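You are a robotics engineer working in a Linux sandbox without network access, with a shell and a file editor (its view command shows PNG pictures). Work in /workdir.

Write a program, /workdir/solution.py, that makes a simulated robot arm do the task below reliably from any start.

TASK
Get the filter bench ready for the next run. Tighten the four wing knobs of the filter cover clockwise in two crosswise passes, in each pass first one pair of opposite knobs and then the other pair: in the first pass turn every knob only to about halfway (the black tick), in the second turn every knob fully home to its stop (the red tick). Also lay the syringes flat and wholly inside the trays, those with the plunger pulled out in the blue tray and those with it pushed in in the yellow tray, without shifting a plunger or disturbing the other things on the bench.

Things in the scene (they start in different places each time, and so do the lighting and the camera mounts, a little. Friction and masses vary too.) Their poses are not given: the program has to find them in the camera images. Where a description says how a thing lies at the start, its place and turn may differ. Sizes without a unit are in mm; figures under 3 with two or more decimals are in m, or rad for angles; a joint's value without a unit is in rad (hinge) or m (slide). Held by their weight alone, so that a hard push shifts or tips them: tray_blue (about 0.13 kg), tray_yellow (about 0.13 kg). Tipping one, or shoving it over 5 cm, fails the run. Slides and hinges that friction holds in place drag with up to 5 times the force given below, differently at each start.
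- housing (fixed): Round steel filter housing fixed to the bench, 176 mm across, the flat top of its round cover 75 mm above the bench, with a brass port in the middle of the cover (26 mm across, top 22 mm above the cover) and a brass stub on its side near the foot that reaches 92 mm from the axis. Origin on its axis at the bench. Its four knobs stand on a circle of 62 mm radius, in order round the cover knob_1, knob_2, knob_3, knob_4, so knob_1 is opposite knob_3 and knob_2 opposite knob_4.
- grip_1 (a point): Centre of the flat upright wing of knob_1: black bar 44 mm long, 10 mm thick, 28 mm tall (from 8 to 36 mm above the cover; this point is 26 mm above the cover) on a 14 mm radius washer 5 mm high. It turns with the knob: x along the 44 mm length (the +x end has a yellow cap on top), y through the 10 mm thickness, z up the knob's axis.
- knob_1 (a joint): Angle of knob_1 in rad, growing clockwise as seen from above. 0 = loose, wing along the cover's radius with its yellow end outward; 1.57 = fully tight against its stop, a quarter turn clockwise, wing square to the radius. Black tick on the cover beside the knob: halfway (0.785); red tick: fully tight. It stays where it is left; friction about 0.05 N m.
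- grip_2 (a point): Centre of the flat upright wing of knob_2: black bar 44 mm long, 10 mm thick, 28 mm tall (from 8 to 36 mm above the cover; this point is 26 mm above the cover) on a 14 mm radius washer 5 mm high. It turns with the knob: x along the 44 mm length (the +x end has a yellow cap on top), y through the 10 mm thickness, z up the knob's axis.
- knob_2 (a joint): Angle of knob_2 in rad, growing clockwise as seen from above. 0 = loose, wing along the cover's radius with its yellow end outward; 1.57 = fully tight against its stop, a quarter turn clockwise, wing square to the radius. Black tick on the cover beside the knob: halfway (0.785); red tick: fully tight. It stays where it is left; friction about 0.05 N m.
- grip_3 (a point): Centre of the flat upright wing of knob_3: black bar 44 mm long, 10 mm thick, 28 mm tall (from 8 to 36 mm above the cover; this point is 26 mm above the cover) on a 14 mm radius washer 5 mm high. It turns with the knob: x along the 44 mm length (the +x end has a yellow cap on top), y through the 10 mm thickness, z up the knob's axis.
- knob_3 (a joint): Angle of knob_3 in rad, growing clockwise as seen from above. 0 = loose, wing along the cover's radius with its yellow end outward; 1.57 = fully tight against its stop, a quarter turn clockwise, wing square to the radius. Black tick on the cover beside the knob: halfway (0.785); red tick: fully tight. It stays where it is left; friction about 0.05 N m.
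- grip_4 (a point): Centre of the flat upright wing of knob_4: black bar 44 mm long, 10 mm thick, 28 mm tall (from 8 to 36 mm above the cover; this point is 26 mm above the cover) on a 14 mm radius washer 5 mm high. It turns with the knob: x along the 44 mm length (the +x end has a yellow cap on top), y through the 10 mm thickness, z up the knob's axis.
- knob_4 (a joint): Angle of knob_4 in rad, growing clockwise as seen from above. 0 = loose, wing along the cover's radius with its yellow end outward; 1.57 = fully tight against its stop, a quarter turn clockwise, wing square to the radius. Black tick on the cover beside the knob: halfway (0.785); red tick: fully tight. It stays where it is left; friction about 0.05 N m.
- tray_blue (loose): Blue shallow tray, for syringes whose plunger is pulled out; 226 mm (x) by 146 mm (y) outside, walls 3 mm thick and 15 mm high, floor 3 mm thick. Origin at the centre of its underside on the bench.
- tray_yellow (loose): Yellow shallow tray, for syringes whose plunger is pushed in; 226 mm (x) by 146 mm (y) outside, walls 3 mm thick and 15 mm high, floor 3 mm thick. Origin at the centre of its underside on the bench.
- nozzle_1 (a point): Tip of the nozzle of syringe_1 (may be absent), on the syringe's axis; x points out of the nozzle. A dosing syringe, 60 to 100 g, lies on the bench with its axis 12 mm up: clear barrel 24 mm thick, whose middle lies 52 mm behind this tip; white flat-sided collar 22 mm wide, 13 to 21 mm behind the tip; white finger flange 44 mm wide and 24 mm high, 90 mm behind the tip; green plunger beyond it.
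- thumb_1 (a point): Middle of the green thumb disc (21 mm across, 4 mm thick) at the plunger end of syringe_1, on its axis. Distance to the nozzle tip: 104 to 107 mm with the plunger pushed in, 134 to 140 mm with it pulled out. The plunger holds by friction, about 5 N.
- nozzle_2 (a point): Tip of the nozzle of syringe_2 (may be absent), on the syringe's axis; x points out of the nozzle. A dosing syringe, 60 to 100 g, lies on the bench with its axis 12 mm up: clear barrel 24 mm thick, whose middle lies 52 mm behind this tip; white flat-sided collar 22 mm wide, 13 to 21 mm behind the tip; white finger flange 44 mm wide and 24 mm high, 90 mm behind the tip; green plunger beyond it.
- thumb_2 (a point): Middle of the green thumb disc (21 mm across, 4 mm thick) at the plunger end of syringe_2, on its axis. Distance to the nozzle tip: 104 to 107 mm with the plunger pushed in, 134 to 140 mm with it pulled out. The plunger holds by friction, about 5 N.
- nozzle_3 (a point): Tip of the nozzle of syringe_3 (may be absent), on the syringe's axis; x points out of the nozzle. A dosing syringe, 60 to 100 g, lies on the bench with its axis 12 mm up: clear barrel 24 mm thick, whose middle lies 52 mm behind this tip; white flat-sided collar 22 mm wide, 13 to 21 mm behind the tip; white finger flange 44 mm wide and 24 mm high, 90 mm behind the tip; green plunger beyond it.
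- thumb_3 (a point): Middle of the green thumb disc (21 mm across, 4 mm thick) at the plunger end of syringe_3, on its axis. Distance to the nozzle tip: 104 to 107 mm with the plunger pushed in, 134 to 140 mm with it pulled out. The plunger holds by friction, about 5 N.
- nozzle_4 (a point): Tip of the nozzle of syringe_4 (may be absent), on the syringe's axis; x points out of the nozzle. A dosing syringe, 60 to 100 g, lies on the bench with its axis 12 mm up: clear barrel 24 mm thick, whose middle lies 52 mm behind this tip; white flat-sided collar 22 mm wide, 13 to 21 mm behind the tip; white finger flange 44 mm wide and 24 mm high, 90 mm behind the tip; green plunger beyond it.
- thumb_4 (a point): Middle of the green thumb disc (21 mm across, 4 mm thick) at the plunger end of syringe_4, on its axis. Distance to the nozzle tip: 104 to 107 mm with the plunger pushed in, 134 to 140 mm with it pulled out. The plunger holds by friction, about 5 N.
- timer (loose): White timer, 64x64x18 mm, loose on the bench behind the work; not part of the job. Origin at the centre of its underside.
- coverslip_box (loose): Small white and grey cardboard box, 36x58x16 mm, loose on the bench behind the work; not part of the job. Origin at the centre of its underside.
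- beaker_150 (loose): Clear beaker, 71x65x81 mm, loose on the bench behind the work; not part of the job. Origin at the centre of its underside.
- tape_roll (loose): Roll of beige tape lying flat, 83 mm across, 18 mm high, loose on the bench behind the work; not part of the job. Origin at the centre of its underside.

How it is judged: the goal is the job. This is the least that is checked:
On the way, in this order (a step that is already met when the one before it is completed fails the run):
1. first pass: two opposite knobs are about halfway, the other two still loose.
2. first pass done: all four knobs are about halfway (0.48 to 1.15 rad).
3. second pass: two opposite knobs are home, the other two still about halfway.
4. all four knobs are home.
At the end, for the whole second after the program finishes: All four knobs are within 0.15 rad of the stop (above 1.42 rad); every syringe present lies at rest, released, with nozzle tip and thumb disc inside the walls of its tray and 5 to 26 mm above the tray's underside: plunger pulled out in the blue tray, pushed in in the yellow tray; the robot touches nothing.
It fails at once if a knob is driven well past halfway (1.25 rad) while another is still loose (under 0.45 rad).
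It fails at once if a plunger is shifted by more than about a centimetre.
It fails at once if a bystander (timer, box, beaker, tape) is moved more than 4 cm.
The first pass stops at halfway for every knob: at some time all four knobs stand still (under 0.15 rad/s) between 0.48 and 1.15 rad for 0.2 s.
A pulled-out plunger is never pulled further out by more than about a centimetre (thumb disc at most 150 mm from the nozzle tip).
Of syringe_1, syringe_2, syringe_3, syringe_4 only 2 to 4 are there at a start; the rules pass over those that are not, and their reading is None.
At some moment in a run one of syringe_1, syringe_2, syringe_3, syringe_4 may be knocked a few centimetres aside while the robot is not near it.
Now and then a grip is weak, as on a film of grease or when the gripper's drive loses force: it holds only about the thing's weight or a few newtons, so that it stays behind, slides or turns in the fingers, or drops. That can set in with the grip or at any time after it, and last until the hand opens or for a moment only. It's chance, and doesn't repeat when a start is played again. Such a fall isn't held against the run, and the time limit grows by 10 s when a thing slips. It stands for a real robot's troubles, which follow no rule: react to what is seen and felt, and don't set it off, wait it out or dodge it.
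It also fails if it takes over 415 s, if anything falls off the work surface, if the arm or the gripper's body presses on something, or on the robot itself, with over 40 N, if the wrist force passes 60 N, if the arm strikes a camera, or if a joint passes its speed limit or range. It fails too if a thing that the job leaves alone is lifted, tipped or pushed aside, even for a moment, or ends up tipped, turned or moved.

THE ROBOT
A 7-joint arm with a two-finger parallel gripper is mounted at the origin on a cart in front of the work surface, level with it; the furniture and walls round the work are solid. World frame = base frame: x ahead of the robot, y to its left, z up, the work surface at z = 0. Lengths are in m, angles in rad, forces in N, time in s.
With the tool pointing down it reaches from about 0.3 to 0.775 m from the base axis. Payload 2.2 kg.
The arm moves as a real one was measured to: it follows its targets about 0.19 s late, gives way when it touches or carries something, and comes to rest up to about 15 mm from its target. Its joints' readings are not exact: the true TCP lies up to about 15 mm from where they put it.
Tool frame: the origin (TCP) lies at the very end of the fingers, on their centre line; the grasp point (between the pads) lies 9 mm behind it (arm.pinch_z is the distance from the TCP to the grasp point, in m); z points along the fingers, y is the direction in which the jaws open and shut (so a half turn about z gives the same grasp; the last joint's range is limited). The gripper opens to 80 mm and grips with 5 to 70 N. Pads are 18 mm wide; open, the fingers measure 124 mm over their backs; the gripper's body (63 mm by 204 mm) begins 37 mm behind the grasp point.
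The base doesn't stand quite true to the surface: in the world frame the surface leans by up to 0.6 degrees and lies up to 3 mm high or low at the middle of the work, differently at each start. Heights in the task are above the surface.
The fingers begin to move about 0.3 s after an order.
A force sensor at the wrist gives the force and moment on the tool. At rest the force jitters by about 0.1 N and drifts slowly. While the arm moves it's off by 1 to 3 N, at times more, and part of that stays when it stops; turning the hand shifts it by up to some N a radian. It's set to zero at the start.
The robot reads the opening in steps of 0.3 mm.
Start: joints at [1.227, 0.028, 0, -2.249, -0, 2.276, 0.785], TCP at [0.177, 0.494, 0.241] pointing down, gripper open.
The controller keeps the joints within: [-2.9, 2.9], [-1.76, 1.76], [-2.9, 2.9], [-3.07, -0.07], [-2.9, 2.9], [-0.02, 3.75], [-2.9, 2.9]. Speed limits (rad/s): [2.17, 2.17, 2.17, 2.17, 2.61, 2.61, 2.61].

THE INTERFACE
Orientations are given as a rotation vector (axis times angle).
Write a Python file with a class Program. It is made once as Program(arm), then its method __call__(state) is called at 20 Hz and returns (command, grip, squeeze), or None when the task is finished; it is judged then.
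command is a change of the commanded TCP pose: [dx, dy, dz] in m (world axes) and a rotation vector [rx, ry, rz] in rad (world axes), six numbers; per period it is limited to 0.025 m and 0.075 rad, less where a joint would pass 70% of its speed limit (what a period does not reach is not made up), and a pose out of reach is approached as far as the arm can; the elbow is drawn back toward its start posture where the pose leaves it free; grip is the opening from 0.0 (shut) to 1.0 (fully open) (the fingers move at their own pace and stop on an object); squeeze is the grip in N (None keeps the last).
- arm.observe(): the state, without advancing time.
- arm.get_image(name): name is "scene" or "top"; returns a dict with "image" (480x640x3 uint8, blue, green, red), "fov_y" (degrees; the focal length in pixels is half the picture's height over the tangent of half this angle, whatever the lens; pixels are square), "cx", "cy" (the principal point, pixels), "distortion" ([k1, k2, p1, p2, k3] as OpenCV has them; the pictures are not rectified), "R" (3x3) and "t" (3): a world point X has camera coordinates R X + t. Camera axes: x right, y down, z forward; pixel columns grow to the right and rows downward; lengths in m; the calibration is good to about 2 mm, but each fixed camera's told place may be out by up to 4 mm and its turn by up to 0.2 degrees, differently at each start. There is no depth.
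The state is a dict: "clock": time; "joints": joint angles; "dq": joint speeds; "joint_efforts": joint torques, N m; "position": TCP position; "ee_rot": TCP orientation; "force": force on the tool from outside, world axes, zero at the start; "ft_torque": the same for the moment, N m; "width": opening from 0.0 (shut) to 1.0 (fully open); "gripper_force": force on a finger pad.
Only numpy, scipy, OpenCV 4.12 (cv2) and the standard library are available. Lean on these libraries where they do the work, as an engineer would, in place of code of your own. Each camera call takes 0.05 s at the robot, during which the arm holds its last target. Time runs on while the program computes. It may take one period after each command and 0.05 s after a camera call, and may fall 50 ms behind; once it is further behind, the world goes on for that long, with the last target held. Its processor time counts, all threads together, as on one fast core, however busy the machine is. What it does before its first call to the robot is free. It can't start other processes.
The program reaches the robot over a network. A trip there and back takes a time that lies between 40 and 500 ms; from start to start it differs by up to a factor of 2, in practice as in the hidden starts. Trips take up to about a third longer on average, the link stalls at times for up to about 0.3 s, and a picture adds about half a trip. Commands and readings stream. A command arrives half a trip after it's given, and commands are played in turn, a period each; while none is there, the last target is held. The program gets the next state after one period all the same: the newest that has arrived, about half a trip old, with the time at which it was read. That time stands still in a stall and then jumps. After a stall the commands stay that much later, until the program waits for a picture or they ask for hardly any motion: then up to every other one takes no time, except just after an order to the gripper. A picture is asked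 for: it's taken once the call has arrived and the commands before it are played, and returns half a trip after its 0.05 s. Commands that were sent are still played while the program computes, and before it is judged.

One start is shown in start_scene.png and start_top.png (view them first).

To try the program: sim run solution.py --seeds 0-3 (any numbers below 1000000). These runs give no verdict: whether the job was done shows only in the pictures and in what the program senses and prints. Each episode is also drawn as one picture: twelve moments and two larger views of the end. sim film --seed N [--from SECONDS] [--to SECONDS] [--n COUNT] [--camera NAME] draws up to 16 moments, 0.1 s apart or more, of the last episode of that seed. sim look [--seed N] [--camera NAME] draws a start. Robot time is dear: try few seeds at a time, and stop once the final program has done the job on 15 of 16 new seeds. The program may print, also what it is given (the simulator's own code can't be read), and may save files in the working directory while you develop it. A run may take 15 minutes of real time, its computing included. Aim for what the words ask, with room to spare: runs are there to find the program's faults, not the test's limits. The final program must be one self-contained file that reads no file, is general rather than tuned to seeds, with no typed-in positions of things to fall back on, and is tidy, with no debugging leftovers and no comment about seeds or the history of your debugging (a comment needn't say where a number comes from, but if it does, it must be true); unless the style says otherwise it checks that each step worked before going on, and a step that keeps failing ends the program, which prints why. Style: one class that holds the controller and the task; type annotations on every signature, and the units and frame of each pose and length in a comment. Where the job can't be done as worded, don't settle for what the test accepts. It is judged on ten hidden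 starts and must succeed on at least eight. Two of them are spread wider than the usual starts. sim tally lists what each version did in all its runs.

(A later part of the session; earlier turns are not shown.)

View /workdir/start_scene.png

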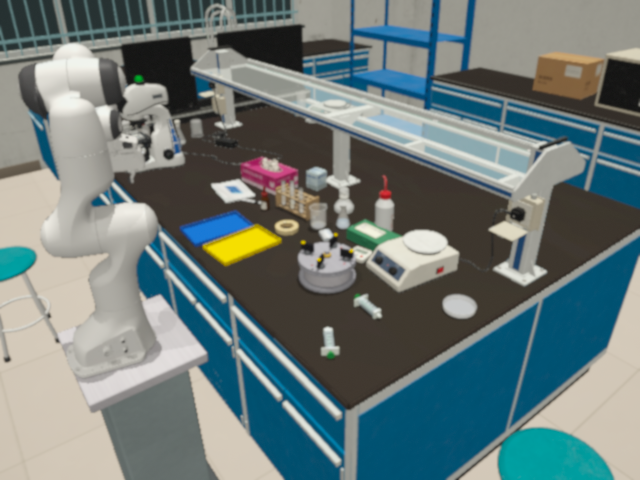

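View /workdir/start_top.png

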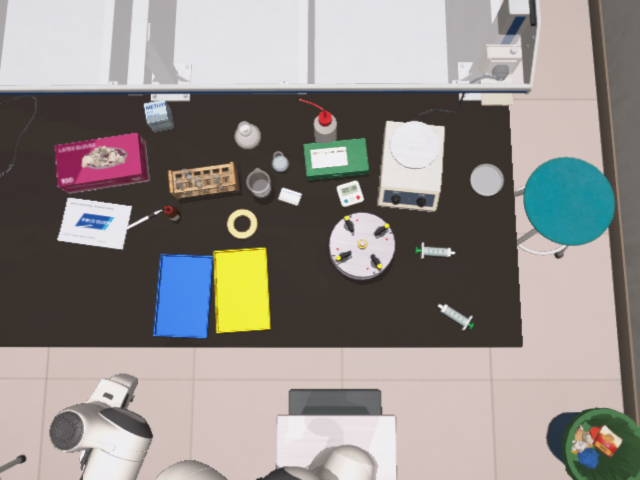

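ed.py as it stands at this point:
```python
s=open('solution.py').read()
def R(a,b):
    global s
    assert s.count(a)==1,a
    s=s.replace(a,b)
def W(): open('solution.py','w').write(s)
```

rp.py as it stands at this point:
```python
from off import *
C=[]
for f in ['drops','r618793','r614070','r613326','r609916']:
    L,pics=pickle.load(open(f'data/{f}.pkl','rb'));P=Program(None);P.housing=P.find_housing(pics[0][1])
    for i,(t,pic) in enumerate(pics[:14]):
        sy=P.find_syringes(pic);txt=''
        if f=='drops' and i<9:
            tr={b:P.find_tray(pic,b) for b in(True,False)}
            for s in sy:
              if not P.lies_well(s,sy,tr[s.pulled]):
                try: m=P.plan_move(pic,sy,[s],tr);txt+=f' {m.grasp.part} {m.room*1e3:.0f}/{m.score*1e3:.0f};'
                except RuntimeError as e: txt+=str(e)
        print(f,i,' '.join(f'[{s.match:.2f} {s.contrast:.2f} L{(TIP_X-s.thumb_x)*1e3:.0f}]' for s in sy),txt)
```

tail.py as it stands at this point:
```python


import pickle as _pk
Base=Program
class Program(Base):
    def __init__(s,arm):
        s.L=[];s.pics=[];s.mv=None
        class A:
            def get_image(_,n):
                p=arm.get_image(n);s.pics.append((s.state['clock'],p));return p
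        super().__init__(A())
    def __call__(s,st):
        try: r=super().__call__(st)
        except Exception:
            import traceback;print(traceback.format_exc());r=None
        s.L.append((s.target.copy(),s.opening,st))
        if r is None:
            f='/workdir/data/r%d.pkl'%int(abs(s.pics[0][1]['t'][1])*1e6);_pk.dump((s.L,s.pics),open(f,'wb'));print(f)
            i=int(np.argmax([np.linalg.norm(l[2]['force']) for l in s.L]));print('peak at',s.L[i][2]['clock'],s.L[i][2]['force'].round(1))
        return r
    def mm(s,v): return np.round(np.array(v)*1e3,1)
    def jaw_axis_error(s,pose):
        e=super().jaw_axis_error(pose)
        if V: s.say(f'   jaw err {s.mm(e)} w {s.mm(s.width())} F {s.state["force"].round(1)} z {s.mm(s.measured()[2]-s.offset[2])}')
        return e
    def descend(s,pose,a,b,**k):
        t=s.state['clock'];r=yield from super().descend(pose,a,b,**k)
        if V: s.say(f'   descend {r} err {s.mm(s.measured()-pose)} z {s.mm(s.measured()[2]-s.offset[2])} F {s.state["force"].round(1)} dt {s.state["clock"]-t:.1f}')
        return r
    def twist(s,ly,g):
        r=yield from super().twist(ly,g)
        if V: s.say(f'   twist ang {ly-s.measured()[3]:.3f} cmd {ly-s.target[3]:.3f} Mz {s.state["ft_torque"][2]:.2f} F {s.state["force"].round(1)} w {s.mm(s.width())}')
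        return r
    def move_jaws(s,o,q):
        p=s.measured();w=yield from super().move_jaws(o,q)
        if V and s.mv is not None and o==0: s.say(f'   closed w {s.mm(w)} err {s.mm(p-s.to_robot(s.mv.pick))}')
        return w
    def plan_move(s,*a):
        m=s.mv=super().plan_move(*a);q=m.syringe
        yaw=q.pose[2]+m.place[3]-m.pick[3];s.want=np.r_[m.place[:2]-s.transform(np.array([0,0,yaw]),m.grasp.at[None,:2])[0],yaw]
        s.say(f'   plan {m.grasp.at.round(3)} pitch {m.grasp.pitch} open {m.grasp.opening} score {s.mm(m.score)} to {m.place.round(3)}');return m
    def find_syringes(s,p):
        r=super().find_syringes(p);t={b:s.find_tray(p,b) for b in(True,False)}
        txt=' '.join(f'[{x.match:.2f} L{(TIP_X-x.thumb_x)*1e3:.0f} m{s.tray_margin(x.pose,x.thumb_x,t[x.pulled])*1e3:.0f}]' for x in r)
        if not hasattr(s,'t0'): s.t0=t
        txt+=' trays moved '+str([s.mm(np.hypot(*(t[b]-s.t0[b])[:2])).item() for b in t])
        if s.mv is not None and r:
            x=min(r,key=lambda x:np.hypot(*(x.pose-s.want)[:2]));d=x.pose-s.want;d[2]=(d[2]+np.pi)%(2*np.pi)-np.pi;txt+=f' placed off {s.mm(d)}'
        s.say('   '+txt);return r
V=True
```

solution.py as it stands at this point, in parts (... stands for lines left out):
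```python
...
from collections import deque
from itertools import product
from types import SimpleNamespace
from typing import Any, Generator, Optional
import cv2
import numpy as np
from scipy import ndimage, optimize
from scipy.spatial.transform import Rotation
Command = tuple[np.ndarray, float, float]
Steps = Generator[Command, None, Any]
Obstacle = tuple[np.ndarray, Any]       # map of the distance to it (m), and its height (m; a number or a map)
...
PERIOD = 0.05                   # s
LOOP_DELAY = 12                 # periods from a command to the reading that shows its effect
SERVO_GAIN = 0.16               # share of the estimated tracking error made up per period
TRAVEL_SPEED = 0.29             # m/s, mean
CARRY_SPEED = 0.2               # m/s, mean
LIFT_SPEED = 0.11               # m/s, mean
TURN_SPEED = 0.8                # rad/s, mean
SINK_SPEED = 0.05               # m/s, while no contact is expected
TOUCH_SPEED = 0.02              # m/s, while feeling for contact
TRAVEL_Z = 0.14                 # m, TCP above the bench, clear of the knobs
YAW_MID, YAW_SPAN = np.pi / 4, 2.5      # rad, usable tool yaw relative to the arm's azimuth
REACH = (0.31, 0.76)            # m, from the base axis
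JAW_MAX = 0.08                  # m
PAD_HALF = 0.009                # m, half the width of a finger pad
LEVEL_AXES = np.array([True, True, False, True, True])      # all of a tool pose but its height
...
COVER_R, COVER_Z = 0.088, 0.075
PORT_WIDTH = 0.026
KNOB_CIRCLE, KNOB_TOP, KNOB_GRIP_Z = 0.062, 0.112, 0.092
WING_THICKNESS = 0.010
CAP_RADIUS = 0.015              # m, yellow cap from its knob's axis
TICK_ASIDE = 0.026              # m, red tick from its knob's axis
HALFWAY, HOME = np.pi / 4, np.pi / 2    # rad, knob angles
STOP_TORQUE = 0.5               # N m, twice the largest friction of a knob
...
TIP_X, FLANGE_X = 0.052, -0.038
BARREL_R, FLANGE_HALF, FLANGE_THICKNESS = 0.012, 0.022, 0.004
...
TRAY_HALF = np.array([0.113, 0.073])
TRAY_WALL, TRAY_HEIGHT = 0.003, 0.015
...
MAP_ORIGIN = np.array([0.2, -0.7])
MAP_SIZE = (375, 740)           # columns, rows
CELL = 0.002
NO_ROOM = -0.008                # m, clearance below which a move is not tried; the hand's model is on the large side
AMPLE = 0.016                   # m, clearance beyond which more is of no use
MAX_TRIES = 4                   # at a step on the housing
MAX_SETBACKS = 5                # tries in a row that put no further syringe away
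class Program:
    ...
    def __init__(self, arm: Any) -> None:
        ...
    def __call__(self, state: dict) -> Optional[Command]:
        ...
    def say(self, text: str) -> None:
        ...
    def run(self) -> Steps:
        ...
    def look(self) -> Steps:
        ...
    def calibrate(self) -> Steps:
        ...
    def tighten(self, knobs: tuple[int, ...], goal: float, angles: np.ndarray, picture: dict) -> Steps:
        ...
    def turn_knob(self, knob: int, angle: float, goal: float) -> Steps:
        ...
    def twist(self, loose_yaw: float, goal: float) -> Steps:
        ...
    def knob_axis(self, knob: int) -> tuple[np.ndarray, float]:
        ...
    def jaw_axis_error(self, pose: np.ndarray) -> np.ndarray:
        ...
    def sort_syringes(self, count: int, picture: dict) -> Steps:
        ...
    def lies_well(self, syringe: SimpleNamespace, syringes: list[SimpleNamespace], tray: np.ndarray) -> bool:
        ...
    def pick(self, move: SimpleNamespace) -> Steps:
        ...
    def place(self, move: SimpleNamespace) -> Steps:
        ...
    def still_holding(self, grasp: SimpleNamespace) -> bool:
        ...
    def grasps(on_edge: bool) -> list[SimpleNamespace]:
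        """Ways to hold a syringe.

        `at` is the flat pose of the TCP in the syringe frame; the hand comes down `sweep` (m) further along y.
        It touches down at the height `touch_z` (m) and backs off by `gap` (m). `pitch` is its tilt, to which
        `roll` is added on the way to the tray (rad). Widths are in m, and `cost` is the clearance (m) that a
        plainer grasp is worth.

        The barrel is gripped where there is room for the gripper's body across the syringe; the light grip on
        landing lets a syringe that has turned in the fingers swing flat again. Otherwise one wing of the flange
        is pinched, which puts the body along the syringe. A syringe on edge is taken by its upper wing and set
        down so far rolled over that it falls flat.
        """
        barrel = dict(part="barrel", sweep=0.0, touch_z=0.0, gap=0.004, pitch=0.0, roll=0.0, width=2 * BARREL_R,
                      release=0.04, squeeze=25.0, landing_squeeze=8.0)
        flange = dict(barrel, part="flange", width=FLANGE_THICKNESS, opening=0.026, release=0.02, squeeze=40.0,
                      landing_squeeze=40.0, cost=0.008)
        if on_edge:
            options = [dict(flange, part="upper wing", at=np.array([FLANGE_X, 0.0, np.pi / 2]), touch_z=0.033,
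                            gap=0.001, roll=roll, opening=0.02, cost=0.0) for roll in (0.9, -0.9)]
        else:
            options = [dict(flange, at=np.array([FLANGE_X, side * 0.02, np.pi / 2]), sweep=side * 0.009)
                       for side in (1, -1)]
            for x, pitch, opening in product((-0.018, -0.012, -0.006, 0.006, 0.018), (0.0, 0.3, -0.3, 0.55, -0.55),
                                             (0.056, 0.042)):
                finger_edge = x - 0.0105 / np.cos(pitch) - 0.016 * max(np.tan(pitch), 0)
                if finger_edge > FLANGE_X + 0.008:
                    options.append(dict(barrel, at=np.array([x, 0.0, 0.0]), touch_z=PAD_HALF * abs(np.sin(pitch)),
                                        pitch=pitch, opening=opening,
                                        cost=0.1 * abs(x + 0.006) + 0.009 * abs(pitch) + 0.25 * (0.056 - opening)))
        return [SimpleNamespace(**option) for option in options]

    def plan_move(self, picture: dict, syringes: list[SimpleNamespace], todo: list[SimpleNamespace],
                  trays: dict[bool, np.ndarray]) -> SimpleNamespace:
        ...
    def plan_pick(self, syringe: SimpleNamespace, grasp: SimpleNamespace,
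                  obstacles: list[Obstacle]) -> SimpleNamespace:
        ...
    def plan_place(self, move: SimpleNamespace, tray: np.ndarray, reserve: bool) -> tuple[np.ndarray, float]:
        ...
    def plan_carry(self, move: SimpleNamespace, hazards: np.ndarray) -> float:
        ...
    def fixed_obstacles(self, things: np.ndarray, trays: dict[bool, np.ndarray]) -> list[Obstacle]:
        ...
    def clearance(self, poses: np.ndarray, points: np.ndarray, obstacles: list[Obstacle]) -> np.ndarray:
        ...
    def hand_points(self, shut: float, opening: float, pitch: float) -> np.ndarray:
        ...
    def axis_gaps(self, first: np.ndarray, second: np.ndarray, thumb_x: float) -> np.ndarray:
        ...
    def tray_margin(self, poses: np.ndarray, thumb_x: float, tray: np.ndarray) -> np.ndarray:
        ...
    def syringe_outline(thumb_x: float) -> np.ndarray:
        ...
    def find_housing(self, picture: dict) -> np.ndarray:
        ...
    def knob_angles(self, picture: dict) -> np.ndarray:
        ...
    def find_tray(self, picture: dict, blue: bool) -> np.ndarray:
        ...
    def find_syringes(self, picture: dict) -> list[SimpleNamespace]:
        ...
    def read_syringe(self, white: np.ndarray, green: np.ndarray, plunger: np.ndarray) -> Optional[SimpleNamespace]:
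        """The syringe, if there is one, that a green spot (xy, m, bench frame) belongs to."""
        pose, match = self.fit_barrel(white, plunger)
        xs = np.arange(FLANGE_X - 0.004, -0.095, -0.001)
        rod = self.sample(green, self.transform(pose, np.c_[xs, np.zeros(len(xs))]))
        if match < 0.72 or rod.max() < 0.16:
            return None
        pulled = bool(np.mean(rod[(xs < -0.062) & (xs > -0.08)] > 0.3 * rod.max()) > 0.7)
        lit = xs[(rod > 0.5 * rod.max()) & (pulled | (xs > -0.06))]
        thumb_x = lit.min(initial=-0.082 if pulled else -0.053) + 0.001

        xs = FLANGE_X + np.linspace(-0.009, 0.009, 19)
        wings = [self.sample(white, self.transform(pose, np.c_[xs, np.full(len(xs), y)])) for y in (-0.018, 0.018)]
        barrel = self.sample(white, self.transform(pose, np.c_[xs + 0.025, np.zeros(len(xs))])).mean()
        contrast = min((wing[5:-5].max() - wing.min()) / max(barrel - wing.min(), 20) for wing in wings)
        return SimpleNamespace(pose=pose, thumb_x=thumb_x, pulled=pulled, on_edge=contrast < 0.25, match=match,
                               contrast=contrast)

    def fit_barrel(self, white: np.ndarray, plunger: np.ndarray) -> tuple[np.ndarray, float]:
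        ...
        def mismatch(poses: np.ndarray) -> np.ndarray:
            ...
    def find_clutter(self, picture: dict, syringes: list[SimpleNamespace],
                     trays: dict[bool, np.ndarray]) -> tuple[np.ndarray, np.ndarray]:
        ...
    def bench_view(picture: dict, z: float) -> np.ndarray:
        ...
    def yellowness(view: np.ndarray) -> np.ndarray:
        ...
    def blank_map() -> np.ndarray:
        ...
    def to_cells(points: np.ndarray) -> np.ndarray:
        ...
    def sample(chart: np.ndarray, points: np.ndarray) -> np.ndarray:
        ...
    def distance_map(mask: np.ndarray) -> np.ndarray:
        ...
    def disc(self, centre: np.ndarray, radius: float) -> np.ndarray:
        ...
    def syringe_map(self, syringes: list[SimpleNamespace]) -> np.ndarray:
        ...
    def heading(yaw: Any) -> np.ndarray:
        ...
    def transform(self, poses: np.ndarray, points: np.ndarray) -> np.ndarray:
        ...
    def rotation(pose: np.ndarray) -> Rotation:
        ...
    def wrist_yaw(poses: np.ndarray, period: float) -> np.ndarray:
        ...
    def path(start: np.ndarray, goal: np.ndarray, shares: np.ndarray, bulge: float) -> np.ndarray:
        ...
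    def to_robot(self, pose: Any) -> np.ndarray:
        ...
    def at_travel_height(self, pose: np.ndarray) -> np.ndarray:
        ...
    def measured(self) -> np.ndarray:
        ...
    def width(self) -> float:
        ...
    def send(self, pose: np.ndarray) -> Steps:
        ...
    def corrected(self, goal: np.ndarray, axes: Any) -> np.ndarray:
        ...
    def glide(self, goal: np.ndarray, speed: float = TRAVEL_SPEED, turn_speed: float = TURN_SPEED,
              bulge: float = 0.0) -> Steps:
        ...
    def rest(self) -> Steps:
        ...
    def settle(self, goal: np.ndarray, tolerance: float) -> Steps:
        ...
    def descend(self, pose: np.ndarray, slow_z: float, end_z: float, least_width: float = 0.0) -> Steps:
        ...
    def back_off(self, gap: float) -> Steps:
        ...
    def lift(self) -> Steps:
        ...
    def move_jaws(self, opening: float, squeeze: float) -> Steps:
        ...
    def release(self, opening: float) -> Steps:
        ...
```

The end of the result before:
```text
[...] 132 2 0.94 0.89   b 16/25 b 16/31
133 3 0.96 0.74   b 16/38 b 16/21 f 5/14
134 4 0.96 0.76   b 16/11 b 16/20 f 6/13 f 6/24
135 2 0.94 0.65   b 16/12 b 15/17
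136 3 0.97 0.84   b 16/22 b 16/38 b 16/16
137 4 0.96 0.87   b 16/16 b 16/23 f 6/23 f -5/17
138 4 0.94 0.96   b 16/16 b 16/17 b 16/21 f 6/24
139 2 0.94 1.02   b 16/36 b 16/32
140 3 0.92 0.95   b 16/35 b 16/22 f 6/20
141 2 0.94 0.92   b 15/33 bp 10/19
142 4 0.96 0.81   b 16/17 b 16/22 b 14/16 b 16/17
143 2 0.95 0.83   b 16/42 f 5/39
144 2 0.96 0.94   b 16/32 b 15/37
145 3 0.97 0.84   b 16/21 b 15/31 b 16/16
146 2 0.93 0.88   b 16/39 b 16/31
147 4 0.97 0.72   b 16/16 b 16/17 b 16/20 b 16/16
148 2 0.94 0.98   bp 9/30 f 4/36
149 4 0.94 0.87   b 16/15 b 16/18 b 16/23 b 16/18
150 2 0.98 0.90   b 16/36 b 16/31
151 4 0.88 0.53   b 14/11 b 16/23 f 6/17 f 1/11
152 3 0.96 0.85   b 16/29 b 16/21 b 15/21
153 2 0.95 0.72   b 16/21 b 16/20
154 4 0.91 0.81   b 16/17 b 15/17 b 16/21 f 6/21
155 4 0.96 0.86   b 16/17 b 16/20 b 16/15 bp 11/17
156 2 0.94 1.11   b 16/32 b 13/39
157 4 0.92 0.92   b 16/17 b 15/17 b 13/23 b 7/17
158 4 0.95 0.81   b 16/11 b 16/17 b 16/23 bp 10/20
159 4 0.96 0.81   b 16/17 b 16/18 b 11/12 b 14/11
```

```bash
cd /workdir; python3 - <<'E'
from ed import *
import ed
R("on_edge=contrast < 0.25","on_edge=contrast < 0.36")
a=ed.s.index('        if on_edge:\n');b=ed.s.index('        return [SimpleNamespace(**option)')
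R(ed.s[a:b],'''        if on_edge:
            options = [dict(flange, part="upper wing", at=np.array([FLANGE_X, 0.0, np.pi / 2]), touch_z=0.033,
                            gap=0.001, roll=roll, opening=0.02, cost=0.0) for roll in (0.9, -0.9)]
            barrel.update(gap=0.008, cost=0.012)
        else:
            options = [dict(flange, at=np.array([FLANGE_X, side * 0.02, np.pi / 2]), sweep=side * 0.009)
                       for side in (1, -1)]
        for x, pitch, opening in product((-0.018, -0.012, -0.006, 0.006, 0.018), (0.0, 0.3, -0.3, 0.55, -0.55),
                                         (0.056, 0.042)):
            finger_edge = x - 0.0105 / np.cos(pitch) - 0.016 * max(np.tan(pitch), 0)
            if finger_edge > FLANGE_X + 0.008:
                cost = barrel["cost"] + 0.1 * abs(x + 0.006) + 0.009 * abs(pitch) + 0.25 * (0.056 - opening)
                options.append(dict(barrel, at=np.array([x, 0.0, 0.0]), touch_z=PAD_HALF * abs(np.sin(pitch)),
                                    pitch=pitch, opening=opening, cost=cost))
''')
R("release=0.04, squeeze=25.0, landing_squeeze=8.0)","release=0.04, squeeze=25.0, landing_squeeze=8.0, cost=0.0)")
W()
E
python3 rp.py | head -9
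sed -i 's/L{(TIP_X-x.thumb_x)\*1e3:.0f} m/{"EDGE " if x.on_edge else ""}L{(TIP_X-x.thumb_x)*1e3:.0f} m/' tail.py
cat > drop.py <<'E'

Dev=Program
class Program(Dev):
    """Recovery test: skips the knobs; flings syringes sideways onto open bench until they land on edge."""
    n=0
    def tighten(s,k,g,a,p):
        if len(k)==2 and g==HOME and k[0]==1: p=yield from s.look()
        return a,p
    def place(s,m):
        if m.syringe.on_edge or s.state['clock']>260 or m.pick[1]>0:
            yield from super().place(m);return
        p=s.to_robot([.5,-.42,.13,np.pi if 0 else 0,0]);yield from s.glide(p)
        q=p+[0,.2,0,0,0]
        n=int(20*(.75+.07*(s.n%3)));s.n+=1
        for i,x in enumerate(s.path(p,q,(1-np.cos(np.linspace(0,np.pi,n)))/2,0)):
            if i==3: s.opening=.05
            yield from s.send(x)
        yield from s.rest()
    def send(s,p):
        if s.state['clock']>385: raise RuntimeError('test over')
        yield from super().send(p)
MAX_SETBACKS=20
E
cat solution.py tail.py drop.py > dropdev.py; sim run dropdev.py --seeds 124
```

```text
drops 0 [0.92 1.22 L143] [0.94 1.10 L138] [0.94 1.07 L109] [0.96 0.78 L109]  barrel 26/16; barrel 17/16; barrel 12/11; barrel 42/16;
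drops 1 [0.91 1.23 L143] [0.94 1.09 L138] [0.94 1.07 L109] [0.97 0.78 L109]  barrel 40/16; barrel 17/16; barrel 12/11; barrel 26/16;
drops 2 [0.94 1.10 L138] [0.93 1.07 L139] [0.94 1.07 L108] [0.97 0.79 L109]  barrel 16/16; flange 23/6; barrel 12/11; barrel 42/16;
drops 3 [0.94 1.10 L138] [0.93 1.08 L140] [0.94 1.07 L108] [0.93 0.02 L110]  barrel 16/16; flange 23/6; barrel 12/11; barrel 7/2;
drops 4 [0.87 0.01 L139] [0.94 1.17 L139] [0.94 1.07 L109] [0.91 0.04 L110]  barrel -6/-10; barrel 36/16; barrel -4/-7;
drops 5 [0.91 0.01 L138] [0.94 1.17 L139] [0.93 0.03 L110] [0.89 0.69 L104]  barrel -6/-11; barrel -6/-8; barrel 0/-0;
drops 6 [0.91 0.01 L138] [0.94 1.17 L139] [0.93 0.03 L110] [0.89 0.69 L104]  barrel -6/-11; barrel -6/-8; barrel 0/-0;
drops 7 [0.91 0.01 L138] [0.94 1.17 L139] [0.93 0.04 L110] [0.89 0.69 L104]  barrel -6/-11; barrel -6/-8; barrel 0/-0;
drops 8 [0.91 0.02 L139] [0.94 1.19 L140] [0.89 0.69 L104] [0.93 0.05 L110]  barrel -4/-7; barrel 0/-0; barrel -6/-9;
seed 124: ran (327.28 s, 3.43 s of it while the program computed)
  peaks (forces smoothed over 0.04 s; joint_speed as a share of its limit): {'wrist_N': 14.85, 'joint_speed': 0.45}
  printed:
    [  0.0 s]    [0.96 L143 m-572] [0.96 L107 m-816] trays moved [0.0, 0.0]
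    [  0.0 s] housing at [0.654 0.114 0.825], knobs at [0.12 0.26 0.16 0.09], 2 syringes
    [  6.8 s]    descend True err [  0.2  -0.1 -60.1   0.2  -0.8] z 79.9 F [-2.1  0.   3.5] dt 3.3
    [ 10.1 s]    jaw err [-0.4 -0. ] w 24.9 F [-0.8  0.3 -2.2] z 78.4
    [ 19.1 s]    descend True err [ -0.2  -0.1 -64.9  -2.3  -0.1] z 75.1 F [-1.6 -0.3  3.4] dt 4.0
    [ 22.4 s]    jaw err [ 0.3 -6.5] w 24.9 F [-1.  -3.  -0.5] z 77.9
    [ 24.7 s] robot minus camera: [-0.1 -6.6  5.1] mm
    [ 27.6 s]    [0.96 L143 m-571] [0.96 L107 m-799] trays moved [0.8, 0.1]
    [ 27.6 s]    plan [-0.006  0.     0.   ] pitch 0.0 open 0.056 score 16.0 to [0.531 0.338 0.007 3.142 0.   ]
    [ 27.6 s] 2 to go; taking the one at [ 0.535 -0.247] by its barrel
    [ 37.2 s]    descend True err [ 0.  -0.2 -5.9 -0.  -0.7] z -1.9 F [-4.2  3.8 17.7] dt 4.9
    [ 40.3 s]    closed w 23.4 err [ 1.7 -0.9 -3.3  0.1 -3.9]
    [ 50.1 s]    [0.95 L142 m-628] [0.96 L107 m-799] trays moved [0.0, 0.0] placed off [ 5.0000e-01 -6.6750e+02 -2.6128e+03]
    [ 50.1 s]    plan [-0.006  0.     0.   ] pitch 0.0 open 0.056 score 16.0 to [0.503 0.338 0.007 0.012 0.   ]
    [ 50.1 s] 2 to go; taking the one at [ 0.542 -0.327] by its barrel
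    [ 60.1 s]    descend True err [ 0.4 -0.3 -5.1 -0.6 -0.8] z -1.1 F [-2.   0.2  3.6] dt 4.9
    [ 63.1 s]    closed w 23.4 err [ 1.7 -0.9 -2.4 -0.4  1.1]
    [ 71.6 s]    [0.96 L142 m-611] [0.96 L107 m-799] trays moved [0.8, 0.1] placed off [  23.1 -662.9  165.2]
    [ 71.6 s]    plan [-0.006  0.     0.   ] pitch 0.0 open 0.056 score 16.0 to [0.504 0.338 0.007 0.    0.   ]
    [ 71.6 s] 2 to go; taking the one at [ 0.526 -0.323] by its barrel
    [ 81.7 s]    descend True err [ 0.3 -0.3 -5.  -1.8 -0.7] z -1.0 F [-2.3  1.1  4.2] dt 5.0
    [ 84.9 s]    closed w 23.4 err [ 1.6 -1.  -2.4 -0.   2.6]
    [ 93.0 s]    [0.96 L142 m-635] [0.96 L107 m-799] trays moved [0.0, 0.1] placed off [-103.5 -675.   452.1]
    [ 93.0 s]    plan [-0.006  0.     0.   ] pitch 0.0 open 0.056 score 16.0 to [0.503 0.338 0.007 0.012 0.   ]
    [ 93.0 s] 2 to go; taking the one at [ 0.526 -0.344] by its barrel
    [102.9 s]    descend True err [ 0.3 -0.3 -4.9 -1.2 -0.7] z -0.9 F [-2.4  1.3  3.8] dt 4.9
    [105.9 s]    closed w 23.4 err [ 1.6 -1.  -2.2 -0.6  2.1]
    [114.1 s]    [0.96 L142 m-604] trays moved [0.3, 0.0] placed off [  20.3 -650.7  -16.6]
    [114.1 s]    plan [-0.006  0.     0.   ] pitch 0.0 open 0.056 score 16.0 to [0.503 0.338 0.007 0.012 0.   ]
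    [114.1 s] 1 to go; taking the one at [ 0.524 -0.312] by its barrel
    [124.1 s]    descend True err [ 0.3 -0.2 -5.  -1.7 -0.5] z -1.0 F [-2.8  0.8  5.2] dt 5.1
    [127.4 s]    closed w 23.4 err [ 1.7 -1.  -2.3  0.1  3.7]
    [135.5 s]    [0.95 L142 m-612] [0.96 L107 m-799] trays moved [0.3, 0.1] placed off [  20.7 -663.6   92.4]
    [135.5 s]    plan [-0.006  0.     0.   ] pitch 0.0 open 0.056 score 16.0 to [0.503 0.338 0.007 0.012 0.   ]
    [135.5 s] 2 to go; taking the one at [ 0.524 -0.325] by its barrel
    [145.2 s]    descend True err [ 0.  -0.2 -5.   0.  -0.9] z -1.0 F [-5.1  3.7 14.2] dt 4.7
    [148.2 s]    closed w 23.4 err [ 1.6 -1.  -2.3  0.   2.6]
    [156.4 s]    [0.96 L142 m-621] [0.96 L107 m-799] trays moved [0.8, 0.0] placed off [  17.6 -673.4   84.4]
    [156.4 s]    plan [-0.006  0.     0.   ] pitch 0.0 open 0.056 score 16.0 to [0.504 0.338 0.007 0.    0.   ]
    [156.4 s] 2 to go; taking the one at [ 0.521 -0.334] by its barrel
    [166.2 s]    descend True err [ 0.3 -0.3 -4.9 -1.7 -0.7] z -0.9 F [-2.5  1.4  5.3] dt 4.8
    [169.4 s]    closed w 23.4 err [ 1.8 -1.1 -1.9 -0.9  3.1]
    [177.6 s]    [0.96 L141 m-602] trays moved [0.3, 0.0] placed off [  23.4 -652.5   89.5]
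    [177.6 s]    plan [-0.006  0.     0.   ] pitch 0.0 open 0.056 score 16.0 to [0.504 0.338 0.007 0.012 0.   ]
    [177.6 s] 1 to go; taking the one at [ 0.527 -0.314] by its barrel
    [187.6 s]    descend True err [ 0.3 -0.3 -5.  -1.4 -0.5] z -1.0 F [-2.6  1.4  4.6] dt 5.0
    [190.9 s]    closed w 23.4 err [ 1.6 -1.  -2.4  0.2  3.2]
    [199.1 s]    [0.96 L142 m-608] [0.96 L107 m-799] trays moved [0.0, 0.0] placed off [  21.9 -659.9  155.1]
    [199.1 s]    plan [-0.006  0.     0.   ] pitch 0.0 open 0.056 score 16.0 to [0.503 0.338 0.007 0.012 0.   ]
    [199.1 s] 2 to go; taking the one at [ 0.525 -0.321] by its barrel
    [209.3 s]    descend True err [-0.  -0.1 -5.  -0.4 -0.9] z -1.0 F [-5.4  3.5  8.6] dt 5.0
    [212.5 s]    closed w 23.4 err [ 1.5 -0.9 -2.4  0.4  2.6]
    [220.8 s]    [0.96 L141 m-637] [0.96 L107 m-799] trays moved [0.8, 0.0] placed off [-103.  -675.3  439.7]
    [220.8 s]    plan [-0.006  0.     0.   ] pitch 0.0 open 0.056 score 16.0 to [0.504 0.338 0.007 0.    0.   ]
    [220.8 s] 2 to go; taking the one at [ 0.526 -0.347] by its barrel
    [230.8 s]    descend True err [ 0.1 -0.2 -5.  -0.2 -0.9] z -1.0 F [-6.   3.8 12. ] dt 4.8
    [234.1 s]    closed w 23.4 err [ 1.7 -1.1 -1.8 -0.2  2.4]
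    [242.4 s]    [0.96 L141 m-603] trays moved [0.3, 0.1] placed off [  20.1 -649.9   -6.5]
    [242.4 s]    plan [-0.006  0.     0.   ] pitch 0.0 open 0.056 score 16.0 to [0.504 0.338 0.007 0.012 0.   ]
    [242.4 s] 1 to go; taking the one at [ 0.525 -0.312] by its barrel
    [252.6 s]    descend True err [ 0.3 -0.2 -5.  -1.9 -0.4] z -1.0 F [-2.3  1.2  5.6] dt 5.4
    [255.7 s]    closed w 23.4 err [ 1.6 -0.9 -2.5 -0.4  3.6]
    [263.9 s]    [0.96 L142 m-614] [0.96 L107 m-799] trays moved [0.8, 0.0] placed off [  24.5 -662.7  259.1]
    [263.9 s]    plan [-0.006  0.     0.   ] pitch 0.0 open 0.056 score 16.0 to [0.504 0.338 0.007 0.    0.   ]
    [263.9 s] 2 to go; taking the one at [ 0.528 -0.323] by its barrel
    [274.1 s]    descend True err [-0.  -0.1 -5.1 -0.  -0.7] z -1.1 F [-6.4  4.7 14. ] dt 5.1
    [277.3 s]    closed w 23.4 err [ 1.5 -0.9 -2.6  0.7  2.4]
    [287.6 s]    descend True err [ 0.2  0.7  1.2 -8.4  1.4] z 8.2 F [-0.9 -0.4  2.2] dt 4.3
    [293.5 s]    [0.95 L139 m36] [0.96 L107 m-799] trays moved [0.8, 0.0] placed off [ -3.   -1.  -23.2]
    [293.5 s]    plan [-0.006  0.     0.   ] pitch 0.0 open 0.056 score 16.0 to [ 0.47   0.5    0.007 -0.057  0.   ]
    [293.5 s] 1 to go; taking the one at [ 0.4   -0.334] by its barrel
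    [304.5 s]    descend True err [ 0.2 -0.3 -5.  -2.4 -1.5] z -1.0 F [-2.1  1.1  4.3] dt 6.0
    [308.0 s]    closed w 23.4 err [ 1.7 -1.3 -2.4 -1.5  0.7]
    [319.2 s]    descend True err [0.7 1.  2.9 0.1 1.2] z 9.9 F [-1.1 -1.3  3.5] dt 4.3
    [325.2 s]    [0.95 L139 m36] [0.96 L105 m30] trays moved [0.8, 0.2] placed off [ -2.3  -0.5 -15.9]
    [325.2 s] done: all knobs are home and all syringes lie in their trays
    /workdir/data/r655139.pkl
    peak at 9.9167 [  7.7   1.3 -17. ]
seed 124 drawn, picture: /workdir/pics/film_26_124.png
1 run
```

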